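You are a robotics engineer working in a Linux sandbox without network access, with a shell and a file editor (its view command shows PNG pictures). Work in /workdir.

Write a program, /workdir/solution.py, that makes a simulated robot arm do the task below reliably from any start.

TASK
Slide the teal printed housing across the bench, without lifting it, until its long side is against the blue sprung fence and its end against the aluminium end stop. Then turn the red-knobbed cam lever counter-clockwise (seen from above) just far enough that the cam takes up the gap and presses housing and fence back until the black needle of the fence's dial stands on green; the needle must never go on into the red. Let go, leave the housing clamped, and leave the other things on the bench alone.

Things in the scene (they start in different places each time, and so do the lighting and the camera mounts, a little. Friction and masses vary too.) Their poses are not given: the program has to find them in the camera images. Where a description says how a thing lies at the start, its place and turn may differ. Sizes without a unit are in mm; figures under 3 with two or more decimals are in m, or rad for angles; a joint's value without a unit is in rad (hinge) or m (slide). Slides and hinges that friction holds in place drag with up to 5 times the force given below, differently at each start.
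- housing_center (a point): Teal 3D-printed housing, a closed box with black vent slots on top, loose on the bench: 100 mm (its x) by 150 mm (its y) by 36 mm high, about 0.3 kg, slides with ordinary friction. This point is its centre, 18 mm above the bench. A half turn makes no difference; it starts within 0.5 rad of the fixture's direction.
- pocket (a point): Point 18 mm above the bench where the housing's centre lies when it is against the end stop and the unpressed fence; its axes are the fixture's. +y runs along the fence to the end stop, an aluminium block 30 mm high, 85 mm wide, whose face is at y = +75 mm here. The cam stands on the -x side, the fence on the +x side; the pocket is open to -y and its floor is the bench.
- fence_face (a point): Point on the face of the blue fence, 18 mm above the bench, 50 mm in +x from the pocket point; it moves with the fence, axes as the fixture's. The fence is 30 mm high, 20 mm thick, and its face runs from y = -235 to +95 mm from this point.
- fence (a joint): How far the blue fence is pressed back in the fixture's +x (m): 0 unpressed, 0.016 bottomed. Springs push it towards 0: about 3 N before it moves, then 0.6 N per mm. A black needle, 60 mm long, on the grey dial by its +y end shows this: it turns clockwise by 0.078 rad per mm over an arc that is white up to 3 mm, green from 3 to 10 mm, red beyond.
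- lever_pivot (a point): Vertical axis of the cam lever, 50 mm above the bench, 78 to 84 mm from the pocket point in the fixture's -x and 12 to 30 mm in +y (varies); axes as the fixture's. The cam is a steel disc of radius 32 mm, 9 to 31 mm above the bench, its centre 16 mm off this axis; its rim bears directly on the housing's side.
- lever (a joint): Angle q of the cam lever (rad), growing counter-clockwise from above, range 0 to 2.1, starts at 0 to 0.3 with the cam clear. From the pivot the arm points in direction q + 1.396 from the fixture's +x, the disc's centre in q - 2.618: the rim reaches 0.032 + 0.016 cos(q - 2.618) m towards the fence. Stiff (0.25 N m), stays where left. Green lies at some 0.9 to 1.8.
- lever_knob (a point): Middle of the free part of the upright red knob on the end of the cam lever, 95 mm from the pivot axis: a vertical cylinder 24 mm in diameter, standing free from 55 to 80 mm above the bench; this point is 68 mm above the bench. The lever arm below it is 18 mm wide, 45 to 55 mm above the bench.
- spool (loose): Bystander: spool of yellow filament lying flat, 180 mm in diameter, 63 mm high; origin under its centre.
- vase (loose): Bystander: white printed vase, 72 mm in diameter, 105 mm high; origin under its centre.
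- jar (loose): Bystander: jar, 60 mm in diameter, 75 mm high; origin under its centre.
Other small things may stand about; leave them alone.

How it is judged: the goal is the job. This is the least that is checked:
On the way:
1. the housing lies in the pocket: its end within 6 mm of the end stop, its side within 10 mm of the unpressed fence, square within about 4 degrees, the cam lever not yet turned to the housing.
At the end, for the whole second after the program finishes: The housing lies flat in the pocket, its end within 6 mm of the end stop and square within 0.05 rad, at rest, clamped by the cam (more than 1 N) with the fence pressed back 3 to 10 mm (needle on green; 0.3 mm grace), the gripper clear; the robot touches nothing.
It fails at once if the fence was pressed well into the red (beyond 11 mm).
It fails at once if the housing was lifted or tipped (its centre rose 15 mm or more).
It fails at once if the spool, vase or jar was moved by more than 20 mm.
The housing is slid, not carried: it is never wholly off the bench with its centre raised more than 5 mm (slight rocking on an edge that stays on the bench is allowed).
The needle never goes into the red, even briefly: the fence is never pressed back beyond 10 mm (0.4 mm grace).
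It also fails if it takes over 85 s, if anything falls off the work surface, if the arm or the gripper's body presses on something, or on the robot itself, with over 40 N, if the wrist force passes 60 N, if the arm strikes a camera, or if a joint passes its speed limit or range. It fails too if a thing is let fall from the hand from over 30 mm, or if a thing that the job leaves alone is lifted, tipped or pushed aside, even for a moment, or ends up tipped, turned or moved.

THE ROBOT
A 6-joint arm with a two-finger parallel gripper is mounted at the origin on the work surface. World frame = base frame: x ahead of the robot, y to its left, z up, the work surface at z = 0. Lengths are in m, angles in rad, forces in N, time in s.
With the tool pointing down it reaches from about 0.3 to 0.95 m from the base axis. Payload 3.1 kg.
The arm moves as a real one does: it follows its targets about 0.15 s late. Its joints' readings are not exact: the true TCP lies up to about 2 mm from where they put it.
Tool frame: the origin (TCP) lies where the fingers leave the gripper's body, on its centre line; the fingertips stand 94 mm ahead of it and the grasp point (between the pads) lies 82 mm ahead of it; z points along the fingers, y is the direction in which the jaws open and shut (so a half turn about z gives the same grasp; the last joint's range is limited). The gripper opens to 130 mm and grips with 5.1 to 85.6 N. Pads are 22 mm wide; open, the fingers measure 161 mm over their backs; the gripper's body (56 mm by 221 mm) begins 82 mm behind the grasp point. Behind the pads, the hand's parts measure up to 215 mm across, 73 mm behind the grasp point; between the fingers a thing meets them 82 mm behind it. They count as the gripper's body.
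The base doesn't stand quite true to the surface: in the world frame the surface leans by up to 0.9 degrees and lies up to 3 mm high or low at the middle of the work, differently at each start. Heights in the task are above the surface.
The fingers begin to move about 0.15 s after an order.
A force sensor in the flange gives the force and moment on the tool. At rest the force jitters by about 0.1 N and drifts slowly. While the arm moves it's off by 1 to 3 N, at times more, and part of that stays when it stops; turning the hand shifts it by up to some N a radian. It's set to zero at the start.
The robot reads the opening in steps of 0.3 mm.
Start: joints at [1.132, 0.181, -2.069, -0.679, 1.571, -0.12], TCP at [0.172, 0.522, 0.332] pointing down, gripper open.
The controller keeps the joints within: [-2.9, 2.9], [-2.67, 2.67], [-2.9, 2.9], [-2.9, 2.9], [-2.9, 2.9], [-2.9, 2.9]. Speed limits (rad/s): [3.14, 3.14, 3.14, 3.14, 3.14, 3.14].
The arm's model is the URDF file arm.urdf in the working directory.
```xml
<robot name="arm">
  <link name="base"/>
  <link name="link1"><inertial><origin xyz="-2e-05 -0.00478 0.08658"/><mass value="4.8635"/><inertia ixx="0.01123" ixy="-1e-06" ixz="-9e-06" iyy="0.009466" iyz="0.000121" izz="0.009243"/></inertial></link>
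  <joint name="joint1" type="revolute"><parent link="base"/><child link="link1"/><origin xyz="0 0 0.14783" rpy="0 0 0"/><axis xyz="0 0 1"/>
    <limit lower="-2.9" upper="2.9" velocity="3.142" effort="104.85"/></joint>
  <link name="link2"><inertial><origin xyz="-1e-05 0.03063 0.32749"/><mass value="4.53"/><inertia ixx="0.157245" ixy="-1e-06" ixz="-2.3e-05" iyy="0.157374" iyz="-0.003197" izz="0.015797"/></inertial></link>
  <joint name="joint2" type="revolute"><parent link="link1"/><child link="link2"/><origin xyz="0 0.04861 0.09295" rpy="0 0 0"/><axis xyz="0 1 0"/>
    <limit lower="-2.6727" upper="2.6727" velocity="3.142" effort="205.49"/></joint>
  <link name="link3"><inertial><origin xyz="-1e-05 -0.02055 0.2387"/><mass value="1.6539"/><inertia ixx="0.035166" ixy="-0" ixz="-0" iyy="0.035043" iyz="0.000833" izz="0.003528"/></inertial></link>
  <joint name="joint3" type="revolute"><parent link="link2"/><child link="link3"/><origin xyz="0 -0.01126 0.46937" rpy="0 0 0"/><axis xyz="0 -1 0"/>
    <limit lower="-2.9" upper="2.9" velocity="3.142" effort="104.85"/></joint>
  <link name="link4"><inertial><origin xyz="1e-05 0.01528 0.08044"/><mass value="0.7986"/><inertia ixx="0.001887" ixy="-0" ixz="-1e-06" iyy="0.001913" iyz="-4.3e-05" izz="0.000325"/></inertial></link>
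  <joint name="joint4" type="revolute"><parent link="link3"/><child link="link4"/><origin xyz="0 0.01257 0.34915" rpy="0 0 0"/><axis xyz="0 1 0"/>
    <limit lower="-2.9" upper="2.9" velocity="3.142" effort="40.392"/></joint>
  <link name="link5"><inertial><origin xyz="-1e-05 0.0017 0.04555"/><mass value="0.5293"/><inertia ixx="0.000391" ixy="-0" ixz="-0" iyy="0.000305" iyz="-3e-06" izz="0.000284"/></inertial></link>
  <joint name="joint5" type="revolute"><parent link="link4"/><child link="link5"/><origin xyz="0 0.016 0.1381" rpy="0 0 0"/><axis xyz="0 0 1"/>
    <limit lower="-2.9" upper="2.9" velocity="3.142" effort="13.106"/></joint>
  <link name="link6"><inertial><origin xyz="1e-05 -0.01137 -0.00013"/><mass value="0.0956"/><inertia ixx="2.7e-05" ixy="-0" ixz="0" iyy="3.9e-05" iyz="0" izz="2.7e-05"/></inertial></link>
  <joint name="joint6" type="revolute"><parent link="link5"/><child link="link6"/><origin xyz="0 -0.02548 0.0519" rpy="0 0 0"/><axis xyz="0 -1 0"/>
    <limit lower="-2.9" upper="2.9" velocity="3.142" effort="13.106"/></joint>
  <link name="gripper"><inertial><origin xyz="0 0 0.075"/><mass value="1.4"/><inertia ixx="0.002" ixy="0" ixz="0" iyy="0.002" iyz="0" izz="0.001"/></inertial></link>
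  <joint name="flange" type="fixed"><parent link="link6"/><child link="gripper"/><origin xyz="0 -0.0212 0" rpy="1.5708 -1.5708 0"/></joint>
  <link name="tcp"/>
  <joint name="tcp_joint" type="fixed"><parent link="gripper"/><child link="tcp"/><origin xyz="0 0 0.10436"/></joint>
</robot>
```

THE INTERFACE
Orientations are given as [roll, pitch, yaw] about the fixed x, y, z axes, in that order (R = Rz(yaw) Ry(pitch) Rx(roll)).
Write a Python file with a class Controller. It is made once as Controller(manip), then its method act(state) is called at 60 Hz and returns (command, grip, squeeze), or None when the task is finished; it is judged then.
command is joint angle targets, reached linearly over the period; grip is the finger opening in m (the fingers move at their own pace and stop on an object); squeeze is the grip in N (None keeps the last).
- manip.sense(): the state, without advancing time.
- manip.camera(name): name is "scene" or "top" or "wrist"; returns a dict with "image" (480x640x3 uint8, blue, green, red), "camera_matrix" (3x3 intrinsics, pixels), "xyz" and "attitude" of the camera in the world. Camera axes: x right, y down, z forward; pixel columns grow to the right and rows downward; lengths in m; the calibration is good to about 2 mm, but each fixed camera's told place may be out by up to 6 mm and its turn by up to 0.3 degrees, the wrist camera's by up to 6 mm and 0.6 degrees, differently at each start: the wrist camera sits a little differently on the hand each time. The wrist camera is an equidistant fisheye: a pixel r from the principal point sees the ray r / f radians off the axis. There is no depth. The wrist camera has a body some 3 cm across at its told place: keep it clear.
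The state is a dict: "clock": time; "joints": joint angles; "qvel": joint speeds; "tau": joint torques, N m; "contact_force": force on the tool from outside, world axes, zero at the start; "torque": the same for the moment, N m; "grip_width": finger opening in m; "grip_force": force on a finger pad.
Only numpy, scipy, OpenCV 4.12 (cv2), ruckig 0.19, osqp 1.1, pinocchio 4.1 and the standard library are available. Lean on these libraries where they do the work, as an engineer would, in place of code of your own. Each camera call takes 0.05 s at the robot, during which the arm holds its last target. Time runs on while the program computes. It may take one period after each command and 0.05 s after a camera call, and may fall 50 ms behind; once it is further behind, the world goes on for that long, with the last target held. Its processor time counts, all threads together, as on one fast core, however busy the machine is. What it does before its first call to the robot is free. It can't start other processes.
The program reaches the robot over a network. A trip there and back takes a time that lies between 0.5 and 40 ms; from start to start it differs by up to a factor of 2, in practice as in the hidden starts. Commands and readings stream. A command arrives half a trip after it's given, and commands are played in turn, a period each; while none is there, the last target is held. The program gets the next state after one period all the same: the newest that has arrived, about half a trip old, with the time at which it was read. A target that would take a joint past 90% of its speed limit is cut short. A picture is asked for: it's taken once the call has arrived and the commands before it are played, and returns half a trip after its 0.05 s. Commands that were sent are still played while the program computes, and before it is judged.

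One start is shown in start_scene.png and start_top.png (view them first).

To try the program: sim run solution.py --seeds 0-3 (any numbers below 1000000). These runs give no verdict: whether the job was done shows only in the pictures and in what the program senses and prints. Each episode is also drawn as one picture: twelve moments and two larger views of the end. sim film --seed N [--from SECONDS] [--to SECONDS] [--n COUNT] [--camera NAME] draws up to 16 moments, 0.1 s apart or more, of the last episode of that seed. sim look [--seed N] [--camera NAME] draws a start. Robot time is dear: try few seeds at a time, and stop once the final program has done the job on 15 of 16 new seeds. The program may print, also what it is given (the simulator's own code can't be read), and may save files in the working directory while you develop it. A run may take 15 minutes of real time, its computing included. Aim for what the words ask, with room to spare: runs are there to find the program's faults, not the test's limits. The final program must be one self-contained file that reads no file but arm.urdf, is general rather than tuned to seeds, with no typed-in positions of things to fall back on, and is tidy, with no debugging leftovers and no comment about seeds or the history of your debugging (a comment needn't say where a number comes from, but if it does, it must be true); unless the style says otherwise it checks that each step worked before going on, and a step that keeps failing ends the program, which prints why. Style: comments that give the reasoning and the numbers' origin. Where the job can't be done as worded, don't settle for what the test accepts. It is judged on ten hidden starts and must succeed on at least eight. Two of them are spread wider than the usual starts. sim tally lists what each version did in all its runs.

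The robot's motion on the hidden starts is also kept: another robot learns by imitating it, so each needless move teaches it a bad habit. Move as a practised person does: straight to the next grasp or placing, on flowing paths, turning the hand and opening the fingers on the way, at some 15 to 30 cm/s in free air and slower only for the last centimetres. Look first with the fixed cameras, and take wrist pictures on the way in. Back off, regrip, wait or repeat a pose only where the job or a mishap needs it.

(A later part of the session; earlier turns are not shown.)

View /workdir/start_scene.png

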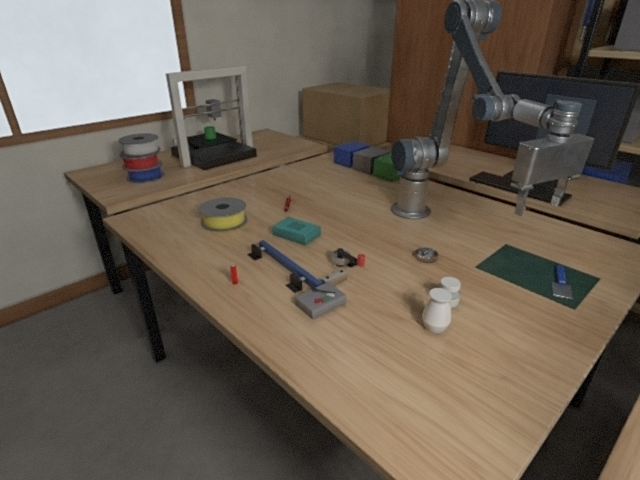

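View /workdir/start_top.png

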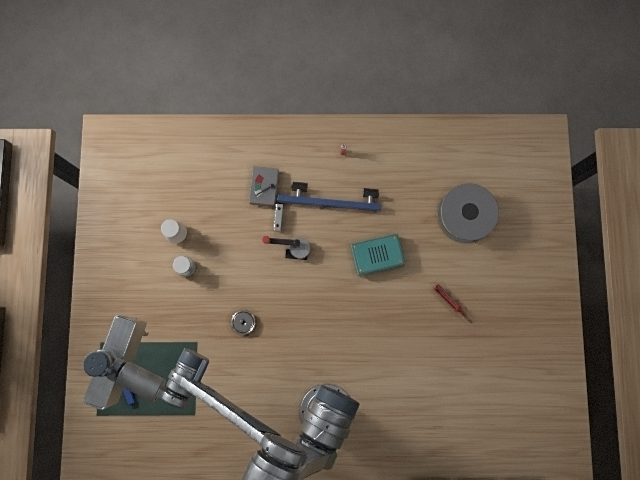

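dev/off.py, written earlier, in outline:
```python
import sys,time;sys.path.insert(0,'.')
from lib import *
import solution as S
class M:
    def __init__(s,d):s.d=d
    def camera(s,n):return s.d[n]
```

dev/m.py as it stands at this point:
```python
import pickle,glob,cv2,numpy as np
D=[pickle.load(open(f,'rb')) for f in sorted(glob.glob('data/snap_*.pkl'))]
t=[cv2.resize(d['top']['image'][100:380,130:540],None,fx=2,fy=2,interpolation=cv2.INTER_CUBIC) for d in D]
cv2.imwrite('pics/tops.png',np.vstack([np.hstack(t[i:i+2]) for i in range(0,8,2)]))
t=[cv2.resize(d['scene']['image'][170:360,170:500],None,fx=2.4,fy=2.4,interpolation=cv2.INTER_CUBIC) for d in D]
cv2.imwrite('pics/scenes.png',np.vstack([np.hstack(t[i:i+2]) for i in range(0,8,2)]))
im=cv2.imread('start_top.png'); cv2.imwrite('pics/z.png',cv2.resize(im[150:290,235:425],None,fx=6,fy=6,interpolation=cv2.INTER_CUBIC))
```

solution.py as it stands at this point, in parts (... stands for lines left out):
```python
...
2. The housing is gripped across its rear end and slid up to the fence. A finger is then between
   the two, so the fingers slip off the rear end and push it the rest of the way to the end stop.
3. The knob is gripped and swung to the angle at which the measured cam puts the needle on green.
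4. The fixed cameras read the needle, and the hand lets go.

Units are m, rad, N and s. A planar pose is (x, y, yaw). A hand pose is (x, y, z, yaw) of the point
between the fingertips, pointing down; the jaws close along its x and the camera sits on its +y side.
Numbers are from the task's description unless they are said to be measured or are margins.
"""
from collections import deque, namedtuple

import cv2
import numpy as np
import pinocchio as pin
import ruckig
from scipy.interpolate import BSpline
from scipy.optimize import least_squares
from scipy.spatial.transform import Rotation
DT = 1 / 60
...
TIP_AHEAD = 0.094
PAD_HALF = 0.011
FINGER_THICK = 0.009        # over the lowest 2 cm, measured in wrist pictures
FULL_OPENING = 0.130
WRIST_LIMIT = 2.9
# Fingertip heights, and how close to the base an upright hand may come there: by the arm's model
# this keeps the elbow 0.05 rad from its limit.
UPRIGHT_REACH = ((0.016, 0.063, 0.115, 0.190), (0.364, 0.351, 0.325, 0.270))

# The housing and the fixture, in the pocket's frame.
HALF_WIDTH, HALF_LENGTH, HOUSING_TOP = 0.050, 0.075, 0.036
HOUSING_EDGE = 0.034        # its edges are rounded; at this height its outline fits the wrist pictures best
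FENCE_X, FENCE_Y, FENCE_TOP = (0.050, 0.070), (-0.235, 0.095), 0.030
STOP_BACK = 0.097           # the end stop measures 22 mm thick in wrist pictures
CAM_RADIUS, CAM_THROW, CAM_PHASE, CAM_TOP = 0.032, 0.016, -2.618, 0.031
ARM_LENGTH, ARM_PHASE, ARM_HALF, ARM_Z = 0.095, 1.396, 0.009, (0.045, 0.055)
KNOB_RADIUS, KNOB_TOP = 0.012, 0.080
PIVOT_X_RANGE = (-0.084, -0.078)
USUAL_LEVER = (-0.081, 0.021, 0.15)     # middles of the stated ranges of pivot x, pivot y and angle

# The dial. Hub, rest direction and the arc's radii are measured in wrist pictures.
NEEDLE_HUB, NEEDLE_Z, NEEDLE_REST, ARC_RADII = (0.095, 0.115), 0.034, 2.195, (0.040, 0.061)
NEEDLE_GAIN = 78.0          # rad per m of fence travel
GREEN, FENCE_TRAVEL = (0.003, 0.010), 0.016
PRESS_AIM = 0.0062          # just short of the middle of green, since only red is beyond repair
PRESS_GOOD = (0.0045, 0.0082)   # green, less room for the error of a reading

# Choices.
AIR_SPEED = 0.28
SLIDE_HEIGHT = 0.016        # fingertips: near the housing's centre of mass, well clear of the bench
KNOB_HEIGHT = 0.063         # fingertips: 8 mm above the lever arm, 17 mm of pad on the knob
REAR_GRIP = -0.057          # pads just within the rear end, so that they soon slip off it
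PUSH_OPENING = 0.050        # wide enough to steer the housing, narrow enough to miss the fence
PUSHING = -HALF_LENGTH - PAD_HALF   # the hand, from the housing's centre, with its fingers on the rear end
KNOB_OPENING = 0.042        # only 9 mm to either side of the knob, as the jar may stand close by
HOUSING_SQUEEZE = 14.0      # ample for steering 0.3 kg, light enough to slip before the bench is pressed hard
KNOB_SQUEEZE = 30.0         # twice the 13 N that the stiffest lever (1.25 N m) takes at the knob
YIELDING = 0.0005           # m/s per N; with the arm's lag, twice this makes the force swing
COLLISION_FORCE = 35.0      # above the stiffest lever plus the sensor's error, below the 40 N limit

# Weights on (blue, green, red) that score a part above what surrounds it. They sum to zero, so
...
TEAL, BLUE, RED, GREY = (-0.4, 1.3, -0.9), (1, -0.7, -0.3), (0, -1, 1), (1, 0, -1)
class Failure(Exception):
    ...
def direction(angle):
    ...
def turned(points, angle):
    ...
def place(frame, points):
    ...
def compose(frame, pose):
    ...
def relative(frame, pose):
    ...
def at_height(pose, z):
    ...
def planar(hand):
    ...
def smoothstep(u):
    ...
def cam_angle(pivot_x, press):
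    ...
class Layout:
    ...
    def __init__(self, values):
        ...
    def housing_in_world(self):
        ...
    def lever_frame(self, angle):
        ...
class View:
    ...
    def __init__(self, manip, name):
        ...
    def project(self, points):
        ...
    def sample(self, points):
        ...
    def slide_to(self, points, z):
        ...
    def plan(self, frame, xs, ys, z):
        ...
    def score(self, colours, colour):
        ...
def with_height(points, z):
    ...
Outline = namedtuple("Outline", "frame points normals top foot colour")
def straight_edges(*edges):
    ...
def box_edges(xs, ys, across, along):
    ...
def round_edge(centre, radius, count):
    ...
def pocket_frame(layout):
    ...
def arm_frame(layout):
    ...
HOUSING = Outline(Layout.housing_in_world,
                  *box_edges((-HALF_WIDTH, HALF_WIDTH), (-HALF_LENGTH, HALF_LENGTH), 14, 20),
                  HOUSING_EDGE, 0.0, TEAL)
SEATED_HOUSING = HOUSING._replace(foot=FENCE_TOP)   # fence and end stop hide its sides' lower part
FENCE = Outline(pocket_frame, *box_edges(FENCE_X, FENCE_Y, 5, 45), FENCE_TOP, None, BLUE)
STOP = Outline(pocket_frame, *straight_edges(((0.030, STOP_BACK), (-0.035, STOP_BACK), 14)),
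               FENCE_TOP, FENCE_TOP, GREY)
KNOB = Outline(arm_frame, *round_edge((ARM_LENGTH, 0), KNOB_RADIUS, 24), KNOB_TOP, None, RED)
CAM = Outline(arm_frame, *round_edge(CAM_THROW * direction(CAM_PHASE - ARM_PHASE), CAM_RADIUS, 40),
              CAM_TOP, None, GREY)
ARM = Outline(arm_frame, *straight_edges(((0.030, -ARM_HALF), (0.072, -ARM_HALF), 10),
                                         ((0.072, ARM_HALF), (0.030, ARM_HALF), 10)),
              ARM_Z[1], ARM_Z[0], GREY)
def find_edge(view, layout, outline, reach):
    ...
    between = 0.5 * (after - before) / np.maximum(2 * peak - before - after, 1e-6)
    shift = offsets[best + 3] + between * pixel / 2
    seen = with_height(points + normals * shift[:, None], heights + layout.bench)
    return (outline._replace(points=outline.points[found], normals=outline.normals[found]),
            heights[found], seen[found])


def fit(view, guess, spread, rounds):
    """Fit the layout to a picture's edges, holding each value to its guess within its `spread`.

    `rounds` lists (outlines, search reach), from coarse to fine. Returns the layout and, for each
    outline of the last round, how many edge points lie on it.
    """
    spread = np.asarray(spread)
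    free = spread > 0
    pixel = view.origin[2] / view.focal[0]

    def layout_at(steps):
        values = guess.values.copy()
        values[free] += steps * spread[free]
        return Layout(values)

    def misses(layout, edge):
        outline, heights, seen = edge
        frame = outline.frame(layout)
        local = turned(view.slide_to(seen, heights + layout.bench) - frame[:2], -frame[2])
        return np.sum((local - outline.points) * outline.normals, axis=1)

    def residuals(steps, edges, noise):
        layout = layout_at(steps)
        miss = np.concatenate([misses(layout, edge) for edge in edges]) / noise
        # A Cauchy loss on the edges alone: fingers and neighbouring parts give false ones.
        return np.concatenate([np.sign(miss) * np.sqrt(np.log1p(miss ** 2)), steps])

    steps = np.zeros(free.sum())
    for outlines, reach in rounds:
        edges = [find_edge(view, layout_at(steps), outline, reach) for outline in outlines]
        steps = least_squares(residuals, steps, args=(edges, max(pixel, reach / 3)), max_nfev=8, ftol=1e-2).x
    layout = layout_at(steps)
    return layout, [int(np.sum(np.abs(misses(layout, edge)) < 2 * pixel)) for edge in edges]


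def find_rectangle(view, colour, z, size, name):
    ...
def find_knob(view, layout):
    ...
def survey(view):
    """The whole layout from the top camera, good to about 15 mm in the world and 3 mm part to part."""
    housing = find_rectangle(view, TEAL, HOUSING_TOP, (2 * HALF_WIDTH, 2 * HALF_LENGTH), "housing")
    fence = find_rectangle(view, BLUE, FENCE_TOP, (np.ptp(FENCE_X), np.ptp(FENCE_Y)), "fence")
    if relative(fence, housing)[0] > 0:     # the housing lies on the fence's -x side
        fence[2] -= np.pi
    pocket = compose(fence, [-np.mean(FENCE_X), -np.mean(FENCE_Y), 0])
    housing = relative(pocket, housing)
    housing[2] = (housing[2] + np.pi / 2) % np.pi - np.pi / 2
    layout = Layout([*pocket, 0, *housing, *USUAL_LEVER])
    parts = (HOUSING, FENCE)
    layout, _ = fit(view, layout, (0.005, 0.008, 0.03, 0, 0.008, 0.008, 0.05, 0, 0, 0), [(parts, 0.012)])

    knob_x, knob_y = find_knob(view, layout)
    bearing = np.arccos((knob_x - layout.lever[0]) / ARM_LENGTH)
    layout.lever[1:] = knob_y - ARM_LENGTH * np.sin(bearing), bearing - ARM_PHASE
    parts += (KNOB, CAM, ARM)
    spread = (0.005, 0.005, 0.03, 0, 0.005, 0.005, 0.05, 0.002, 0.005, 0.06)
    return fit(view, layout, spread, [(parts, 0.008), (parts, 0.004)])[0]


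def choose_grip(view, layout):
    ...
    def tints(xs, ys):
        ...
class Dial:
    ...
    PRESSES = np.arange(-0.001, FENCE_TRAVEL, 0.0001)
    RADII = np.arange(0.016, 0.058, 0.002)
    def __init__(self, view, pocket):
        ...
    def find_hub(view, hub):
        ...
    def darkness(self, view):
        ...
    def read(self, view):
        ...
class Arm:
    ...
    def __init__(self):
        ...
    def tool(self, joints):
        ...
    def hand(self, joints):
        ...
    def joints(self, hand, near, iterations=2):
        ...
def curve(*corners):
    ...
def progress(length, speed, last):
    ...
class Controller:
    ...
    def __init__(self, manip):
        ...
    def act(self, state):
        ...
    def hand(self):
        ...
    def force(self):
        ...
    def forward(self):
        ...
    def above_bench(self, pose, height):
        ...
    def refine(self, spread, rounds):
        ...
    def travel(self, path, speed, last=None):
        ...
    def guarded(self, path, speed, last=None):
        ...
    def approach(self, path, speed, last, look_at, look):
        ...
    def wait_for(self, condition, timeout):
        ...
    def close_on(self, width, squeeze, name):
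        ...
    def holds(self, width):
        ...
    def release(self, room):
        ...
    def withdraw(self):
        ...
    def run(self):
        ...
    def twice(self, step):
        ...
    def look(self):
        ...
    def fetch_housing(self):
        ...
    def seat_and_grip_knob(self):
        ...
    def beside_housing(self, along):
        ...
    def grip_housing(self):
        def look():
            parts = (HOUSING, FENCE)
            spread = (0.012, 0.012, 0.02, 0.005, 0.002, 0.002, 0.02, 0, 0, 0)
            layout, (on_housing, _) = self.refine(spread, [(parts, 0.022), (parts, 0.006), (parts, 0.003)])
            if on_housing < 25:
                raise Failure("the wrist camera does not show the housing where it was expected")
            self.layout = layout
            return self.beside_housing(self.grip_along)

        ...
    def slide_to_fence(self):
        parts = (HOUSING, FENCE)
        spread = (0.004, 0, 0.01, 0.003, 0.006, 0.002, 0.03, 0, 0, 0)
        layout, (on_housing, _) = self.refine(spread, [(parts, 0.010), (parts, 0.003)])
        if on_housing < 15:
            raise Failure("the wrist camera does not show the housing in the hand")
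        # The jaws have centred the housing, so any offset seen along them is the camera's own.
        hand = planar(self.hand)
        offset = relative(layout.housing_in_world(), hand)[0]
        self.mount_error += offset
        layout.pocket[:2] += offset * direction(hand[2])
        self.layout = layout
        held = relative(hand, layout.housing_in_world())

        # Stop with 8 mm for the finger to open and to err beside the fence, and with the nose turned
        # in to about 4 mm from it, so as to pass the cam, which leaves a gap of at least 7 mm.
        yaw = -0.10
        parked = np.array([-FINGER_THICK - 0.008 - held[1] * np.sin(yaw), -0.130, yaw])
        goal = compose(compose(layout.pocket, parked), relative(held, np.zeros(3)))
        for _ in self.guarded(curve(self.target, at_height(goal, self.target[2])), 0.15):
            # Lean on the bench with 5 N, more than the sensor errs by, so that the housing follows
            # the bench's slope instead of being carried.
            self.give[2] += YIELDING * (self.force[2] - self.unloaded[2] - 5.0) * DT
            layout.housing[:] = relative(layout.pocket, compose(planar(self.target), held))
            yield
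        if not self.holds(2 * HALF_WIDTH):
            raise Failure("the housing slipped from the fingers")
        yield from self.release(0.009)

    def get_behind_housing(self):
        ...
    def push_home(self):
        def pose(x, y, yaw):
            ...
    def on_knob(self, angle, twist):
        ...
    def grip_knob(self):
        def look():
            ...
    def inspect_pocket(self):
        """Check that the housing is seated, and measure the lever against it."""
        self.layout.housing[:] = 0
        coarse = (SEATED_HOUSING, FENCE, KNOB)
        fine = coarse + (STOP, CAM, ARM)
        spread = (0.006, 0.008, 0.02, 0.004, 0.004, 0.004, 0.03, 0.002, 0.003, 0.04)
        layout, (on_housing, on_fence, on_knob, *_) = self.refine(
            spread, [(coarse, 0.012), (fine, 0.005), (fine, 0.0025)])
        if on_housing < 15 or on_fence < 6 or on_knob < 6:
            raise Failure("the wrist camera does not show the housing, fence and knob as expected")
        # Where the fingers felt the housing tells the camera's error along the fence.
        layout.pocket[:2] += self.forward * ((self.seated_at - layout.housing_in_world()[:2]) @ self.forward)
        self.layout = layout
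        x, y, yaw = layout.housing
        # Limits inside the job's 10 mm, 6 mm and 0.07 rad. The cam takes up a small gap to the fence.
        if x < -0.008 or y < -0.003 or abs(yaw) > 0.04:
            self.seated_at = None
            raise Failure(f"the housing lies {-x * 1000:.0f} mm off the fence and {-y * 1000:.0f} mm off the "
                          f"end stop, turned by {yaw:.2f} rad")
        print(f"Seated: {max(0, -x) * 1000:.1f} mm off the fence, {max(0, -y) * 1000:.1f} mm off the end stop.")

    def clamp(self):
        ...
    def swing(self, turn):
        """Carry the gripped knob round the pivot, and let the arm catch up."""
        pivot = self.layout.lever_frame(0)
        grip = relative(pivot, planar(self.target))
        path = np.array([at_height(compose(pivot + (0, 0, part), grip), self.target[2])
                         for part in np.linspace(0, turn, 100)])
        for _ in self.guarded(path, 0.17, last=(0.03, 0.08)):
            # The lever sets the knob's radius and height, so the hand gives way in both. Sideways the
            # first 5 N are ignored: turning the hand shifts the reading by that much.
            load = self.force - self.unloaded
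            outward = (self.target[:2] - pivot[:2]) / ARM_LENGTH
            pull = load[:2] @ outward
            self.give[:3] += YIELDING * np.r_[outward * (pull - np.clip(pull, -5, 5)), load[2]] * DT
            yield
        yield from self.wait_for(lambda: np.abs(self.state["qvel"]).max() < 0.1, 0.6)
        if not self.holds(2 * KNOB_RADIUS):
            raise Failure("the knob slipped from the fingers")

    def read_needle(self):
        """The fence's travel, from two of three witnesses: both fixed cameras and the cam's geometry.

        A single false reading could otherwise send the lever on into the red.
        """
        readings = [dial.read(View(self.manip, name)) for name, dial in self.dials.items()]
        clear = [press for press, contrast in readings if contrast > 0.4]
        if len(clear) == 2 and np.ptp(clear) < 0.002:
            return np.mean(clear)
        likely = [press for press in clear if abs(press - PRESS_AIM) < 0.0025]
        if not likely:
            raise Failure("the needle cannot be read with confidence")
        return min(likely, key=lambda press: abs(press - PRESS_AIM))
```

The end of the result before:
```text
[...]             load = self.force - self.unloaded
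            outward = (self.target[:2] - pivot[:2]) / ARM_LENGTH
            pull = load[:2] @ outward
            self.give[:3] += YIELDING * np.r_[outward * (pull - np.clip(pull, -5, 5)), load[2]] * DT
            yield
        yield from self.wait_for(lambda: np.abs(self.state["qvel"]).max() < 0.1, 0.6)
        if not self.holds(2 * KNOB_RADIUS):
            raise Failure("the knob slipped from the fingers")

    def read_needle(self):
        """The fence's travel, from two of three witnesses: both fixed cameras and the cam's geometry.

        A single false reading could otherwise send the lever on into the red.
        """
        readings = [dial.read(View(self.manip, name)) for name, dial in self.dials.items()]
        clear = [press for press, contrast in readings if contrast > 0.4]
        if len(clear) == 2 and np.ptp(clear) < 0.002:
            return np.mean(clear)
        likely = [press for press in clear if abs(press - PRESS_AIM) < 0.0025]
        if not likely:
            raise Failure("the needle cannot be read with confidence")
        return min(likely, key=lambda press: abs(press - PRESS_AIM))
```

```bash
cd /workdir; cat > dev/m12.py <<'E'
from off import *
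for f in sorted(glob.glob('data/run*')):
    L,P=pickle.load(open(f,'rb'));W=[p for p in P if p[0]=='wrist']
    if L[-1][0]=='withdraw' or abs(S.relative(L[-1][4][:3],S.planar(L[-1][2]))[0]-.02)>.005:continue
    v=S.View(M({'wrist':W[-1][2]}),'wrist');h=tip(L[-1][1]['joints']);v.origin[:2]+=W[-1][4]*S.direction(h[3])
    l5=S.Layout(L[-1][4]);g=S.Layout(l5.values);g.pocket[:2]+=.006*S.direction(g.pocket[2]);g.housing[:]=0
    pa=(S.SEATED_HOUSING,S.FENCE)
    l,n=S.fit(v,g,(.006,.006,.02,.004,0,0,0,0,0,0),[(pa,.012),(pa,.003)])
    ix=[i for i,x in enumerate(L) if x[0]=='clamp']
    if not ix: continue
    F=np.array([x[1]['contact_force'] for x in L[ix[0]-40:ix[0]+6]]);hh=tip(L[ix[0]-8][1]['joints'])
    print(f,'static-moving x %.1f'%(S.relative(l5.pocket,l.pocket)[0]*1e3-6.1),'closing force',np.abs(F-F[0]).max(0).round(0),'hand-target',(S.relative(S.planar(L[ix[0]][2]),S.planar(hh))[:2]*1e3).round(1))
E
python dev/m12.py
```

```text
data/run_1.88540.pkl static-moving x 0.7 closing force [8. 6. 7.] hand-target [0.9 0.1]
data/run_1.88658.pkl static-moving x 1.4 closing force [1. 2. 3.] hand-target [ 0.3 -0.4]
data/run_1.88821.pkl static-moving x -0.3 closing force [2. 1. 3.] hand-target [0.2 0. ]
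data/run_1.89352.pkl static-moving x -0.1 closing force [2. 1. 2.] hand-target [ 0.2 -0.1]
data/run_1.89466.pkl static-moving x 0.1 closing force [1. 2. 2.] hand-target [ 0.1 -0.1]
data/run_1.8947.pkl static-moving x 0.7 closing force [5. 2. 5.] hand-target [ 0.2 -0. ]
data/run_1.89961.pkl static-moving x 1.3 closing force [2. 1. 2.] hand-target [ 0.9 -1.3]
data/run_1.9023.pkl static-moving x 0.1 closing force [1. 1. 1.] hand-target [ 0.1 -0.1]
data/run_1.90740.pkl static-moving x 0.7 closing force [2. 1. 5.] hand-target [ 0.1 -0.1]
data/run_1.9108.pkl static-moving x -0.4 closing force [2. 1. 3.] hand-target [ 0.5 -0.1]
data/run_1.9110.pkl static-moving x 0.2 closing force [2. 1. 1.] hand-target [0.2 0.1]
data/run_1.91327.pkl static-moving x 0.7 closing force [2. 1. 3.] hand-target [0.6 0.8]
data/run_1.9159.pkl static-moving x 0.8 closing force [1. 1. 2.] hand-target [-0.4  1. ]
data/run_1.9213.pkl static-moving x 0.4 closing force [1. 1. 2.] hand-target [0.2 0.4]
data/run_1.92130.pkl static-moving x 0.1 closing force [1. 1. 4.] hand-target [0.2 0.5]
```

```bash
cd /workdir; python - <<'E'
s=open('solution.py').read()
def rep(a,b):
    global s
    assert s.count(a)==1,a
    s=s.replace(a,b)
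rep("Numbers are from the task's description unless they are said to be measured or are margins.","Sizes of the hand and the parts are from the task's description unless said otherwise; speeds,\nclearances, search ranges and thresholds are choices.")
rep("# its edges are rounded; at this height its outline fits the wrist pictures best","# its edges are rounded, so in pictures its outline lies about 2 mm lower")
rep("# The dial. Hub, rest direction and the arc's radii are measured in wrist pictures.","# The dial. The needle's hub, height and rest direction and the arc's radii are estimated from wrist pictures.")
rep("KNOB_OPENING = 0.042        # only 9 mm","KNOB_OPENING = 0.046        # only 11 mm")
rep("AIR_SPEED = 0.28\n","AIR_SPEED = 0.28            # near the top of a practised person's 15 to 30 cm/s\n")
rep("shifts the reading by that much","shifts the reading by about that much")
rep("def fit(view, guess, spread, rounds):",'''def doubts(pocket, bench=0, housing=(0, 0, 0), lever=(0, 0, 0)):
    """How far each value of a layout is likely to be out; zero keeps it as it is."""
    return np.array([*pocket, bench, *housing, *lever])


def fit(view, guess, spread, rounds):''')
rep("    spread = np.asarray(spread)\n","")
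rep("    layout, _ = fit(view, layout, (0.005, 0.008, 0.03, 0, 0.008, 0.008, 0.05, 0, 0, 0), [(parts, 0.012)])","    spread = doubts(pocket=(0.005, 0.008, 0.03), housing=(0.008, 0.008, 0.05))\n    layout, _ = fit(view, layout, spread, [(parts, 0.012)])")
rep("(0.005, 0.005, 0.03, 0, 0.005, 0.005, 0.05, 0.002, 0.005, 0.06)","doubts(pocket=(0.005, 0.005, 0.03), housing=(0.005, 0.005, 0.05), lever=(0.002, 0.005, 0.06))")
rep("            spread = (0.012, 0.012, 0.02, 0.005, 0.002, 0.002, 0.02, 0, 0, 0)","            # The top camera's error shifts everything alike, so it is mainly the pocket that is in doubt.\n            spread = doubts(pocket=(0.012, 0.012, 0.02), bench=0.005, housing=(0.002, 0.002, 0.02))")
rep("(0.004, 0, 0.01, 0.003, 0.006, 0.002, 0.03, 0, 0, 0)","doubts(pocket=(0.004, 0, 0.01), bench=0.003, housing=(0.006, 0.002, 0.03))")
rep("(0.006, 0.008, 0.02, 0.004, 0.004, 0.004, 0.03, 0.002, 0.003, 0.04)","doubts(pocket=(0.006, 0.008, 0.02), bench=0.004, housing=(0.004, 0.004, 0.03),\n                        lever=(0.002, 0.003, 0.04))")
rep("""        fine = coarse + (STOP, CAM, ARM)
""","""        fine = coarse + (STOP, CAM, ARM)    # grey edges are easily confused, so they join once the fit is close
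""")
rep("        if len(clear) == 2 and np.ptp(clear) < 0.002:\n","        if len(clear) == 2 and np.ptp(clear) < 0.002:   # the two usually differ by about 1 mm\n")
open('solution.py','w').write(s)
E
sim run solution.py --seeds 500-507
cat > dev/ends.py <<'E'
import sys,glob,os,cv2,numpy as np
out=[]
for s in range(int(sys.argv[1]),int(sys.argv[2])+1):
    im=cv2.imread(max(glob.glob('pics/film_*_%d.png'%s),key=os.path.getmtime))[675:,600:]
    c=cv2.resize(im[115:300,150:480],None,fx=2.8,fy=2.8,interpolation=cv2.INTER_CUBIC);cv2.putText(c,str(s),(5,30),0,1,(0,0,0),2);out.append(c)
cv2.imwrite('pics/z.png',np.vstack([np.hstack(out[i:i+2]) for i in range(0,len(out),2)]))
E
python dev/ends.py 500 507
```

View /workdir/pics/z.png

```text
seed 500: ran (15.48 s, 0.28 s of it while the program computed)
  peaks (forces smoothed over 0.04 s; joint_speed as a share of its limit): {'wrist_N': 9.92, 'joint_speed': 0.41}
  printed:
    Seated: 0.0 mm off the fence, 0.5 mm off the end stop.
    Clamped: the needle shows 5.2 mm.
seed 501: ran (15.16 s, 0.31 s of it while the program computed)
  peaks (forces smoothed over 0.04 s; joint_speed as a share of its limit): {'wrist_N': 9.42, 'joint_speed': 0.41}
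  printed:
    Seated: 0.0 mm off the fence, 0.0 mm off the end stop.
    Clamped: the needle shows 5.4 mm.
seed 502: ran (15.5 s, 0.28 s of it while the program computed)
  peaks (forces smoothed over 0.04 s; joint_speed as a share of its limit): {'wrist_N': 13.76, 'joint_speed': 0.45}
  printed:
    Seated: 0.0 mm off the fence, 0.1 mm off the end stop.
    Clamped: the needle shows 5.5 mm.
seed 503: ran (15.24 s, 0.31 s of it while the program computed)
  peaks (forces smoothed over 0.04 s; joint_speed as a share of its limit): {'wrist_N': 11.99, 'joint_speed': 0.41}
  printed:
    Seated: 0.0 mm off the fence, 0.9 mm off the end stop.
    Clamped: the needle shows 6.0 mm.
seed 504: ran (15.39 s, 0.3 s of it while the program computed)
  peaks (forces smoothed over 0.04 s; joint_speed as a share of its limit): {'wrist_N': 13.95, 'joint_speed': 0.42}
  printed:
    Seated: 0.0 mm off the fence, 0.3 mm off the end stop.
    Clamped: the needle shows 6.4 mm.
seed 505: ran (15.0 s, 0.33 s of it while the program computed)
  peaks (forces smoothed over 0.04 s; joint_speed as a share of its limit): {'wrist_N': 9.92, 'joint_speed': 0.42}
  printed:
    Seated: 0.0 mm off the fence, 0.0 mm off the end stop.
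    Clamped: the needle shows 5.9 mm.
seed 506: ran (15.26 s, 0.29 s of it while the program computed)
  peaks (forces smoothed over 0.04 s; joint_speed as a share of its limit): {'wrist_N': 10.88, 'joint_speed': 0.42}
  printed:
    Seated: 0.0 mm off the fence, 0.1 mm off the end stop.
    Clamped: the needle shows 5.5 mm.
seed 507: ran (16.04 s, 0.3 s of it while the program computed)
  peaks (forces smoothed over 0.04 s; joint_speed as a share of its limit): {'wrist_N': 10.63, 'joint_speed': 0.45}
  printed:
    Seated: 0.0 mm off the fence, 0.0 mm off the end stop.
    Clamped: the needle shows 5.4 mm.
seed 500 drawn, picture: /workdir/pics/film_40_500.png
seed 501 drawn, picture: /workdir/pics/film_40_501.png
seed 502 drawn, picture: /workdir/pics/film_40_502.png
seed 503 drawn, picture: /workdir/pics/film_40_503.png
seed 504 drawn, picture: /workdir/pics/film_40_504.png
seed 505 drawn, picture: /workdir/pics/film_40_505.png
seed 506 drawn, picture: /workdir/pics/film_40_506.png
seed 507 drawn, picture: /workdir/pics/film_40_507.png
8 run
```

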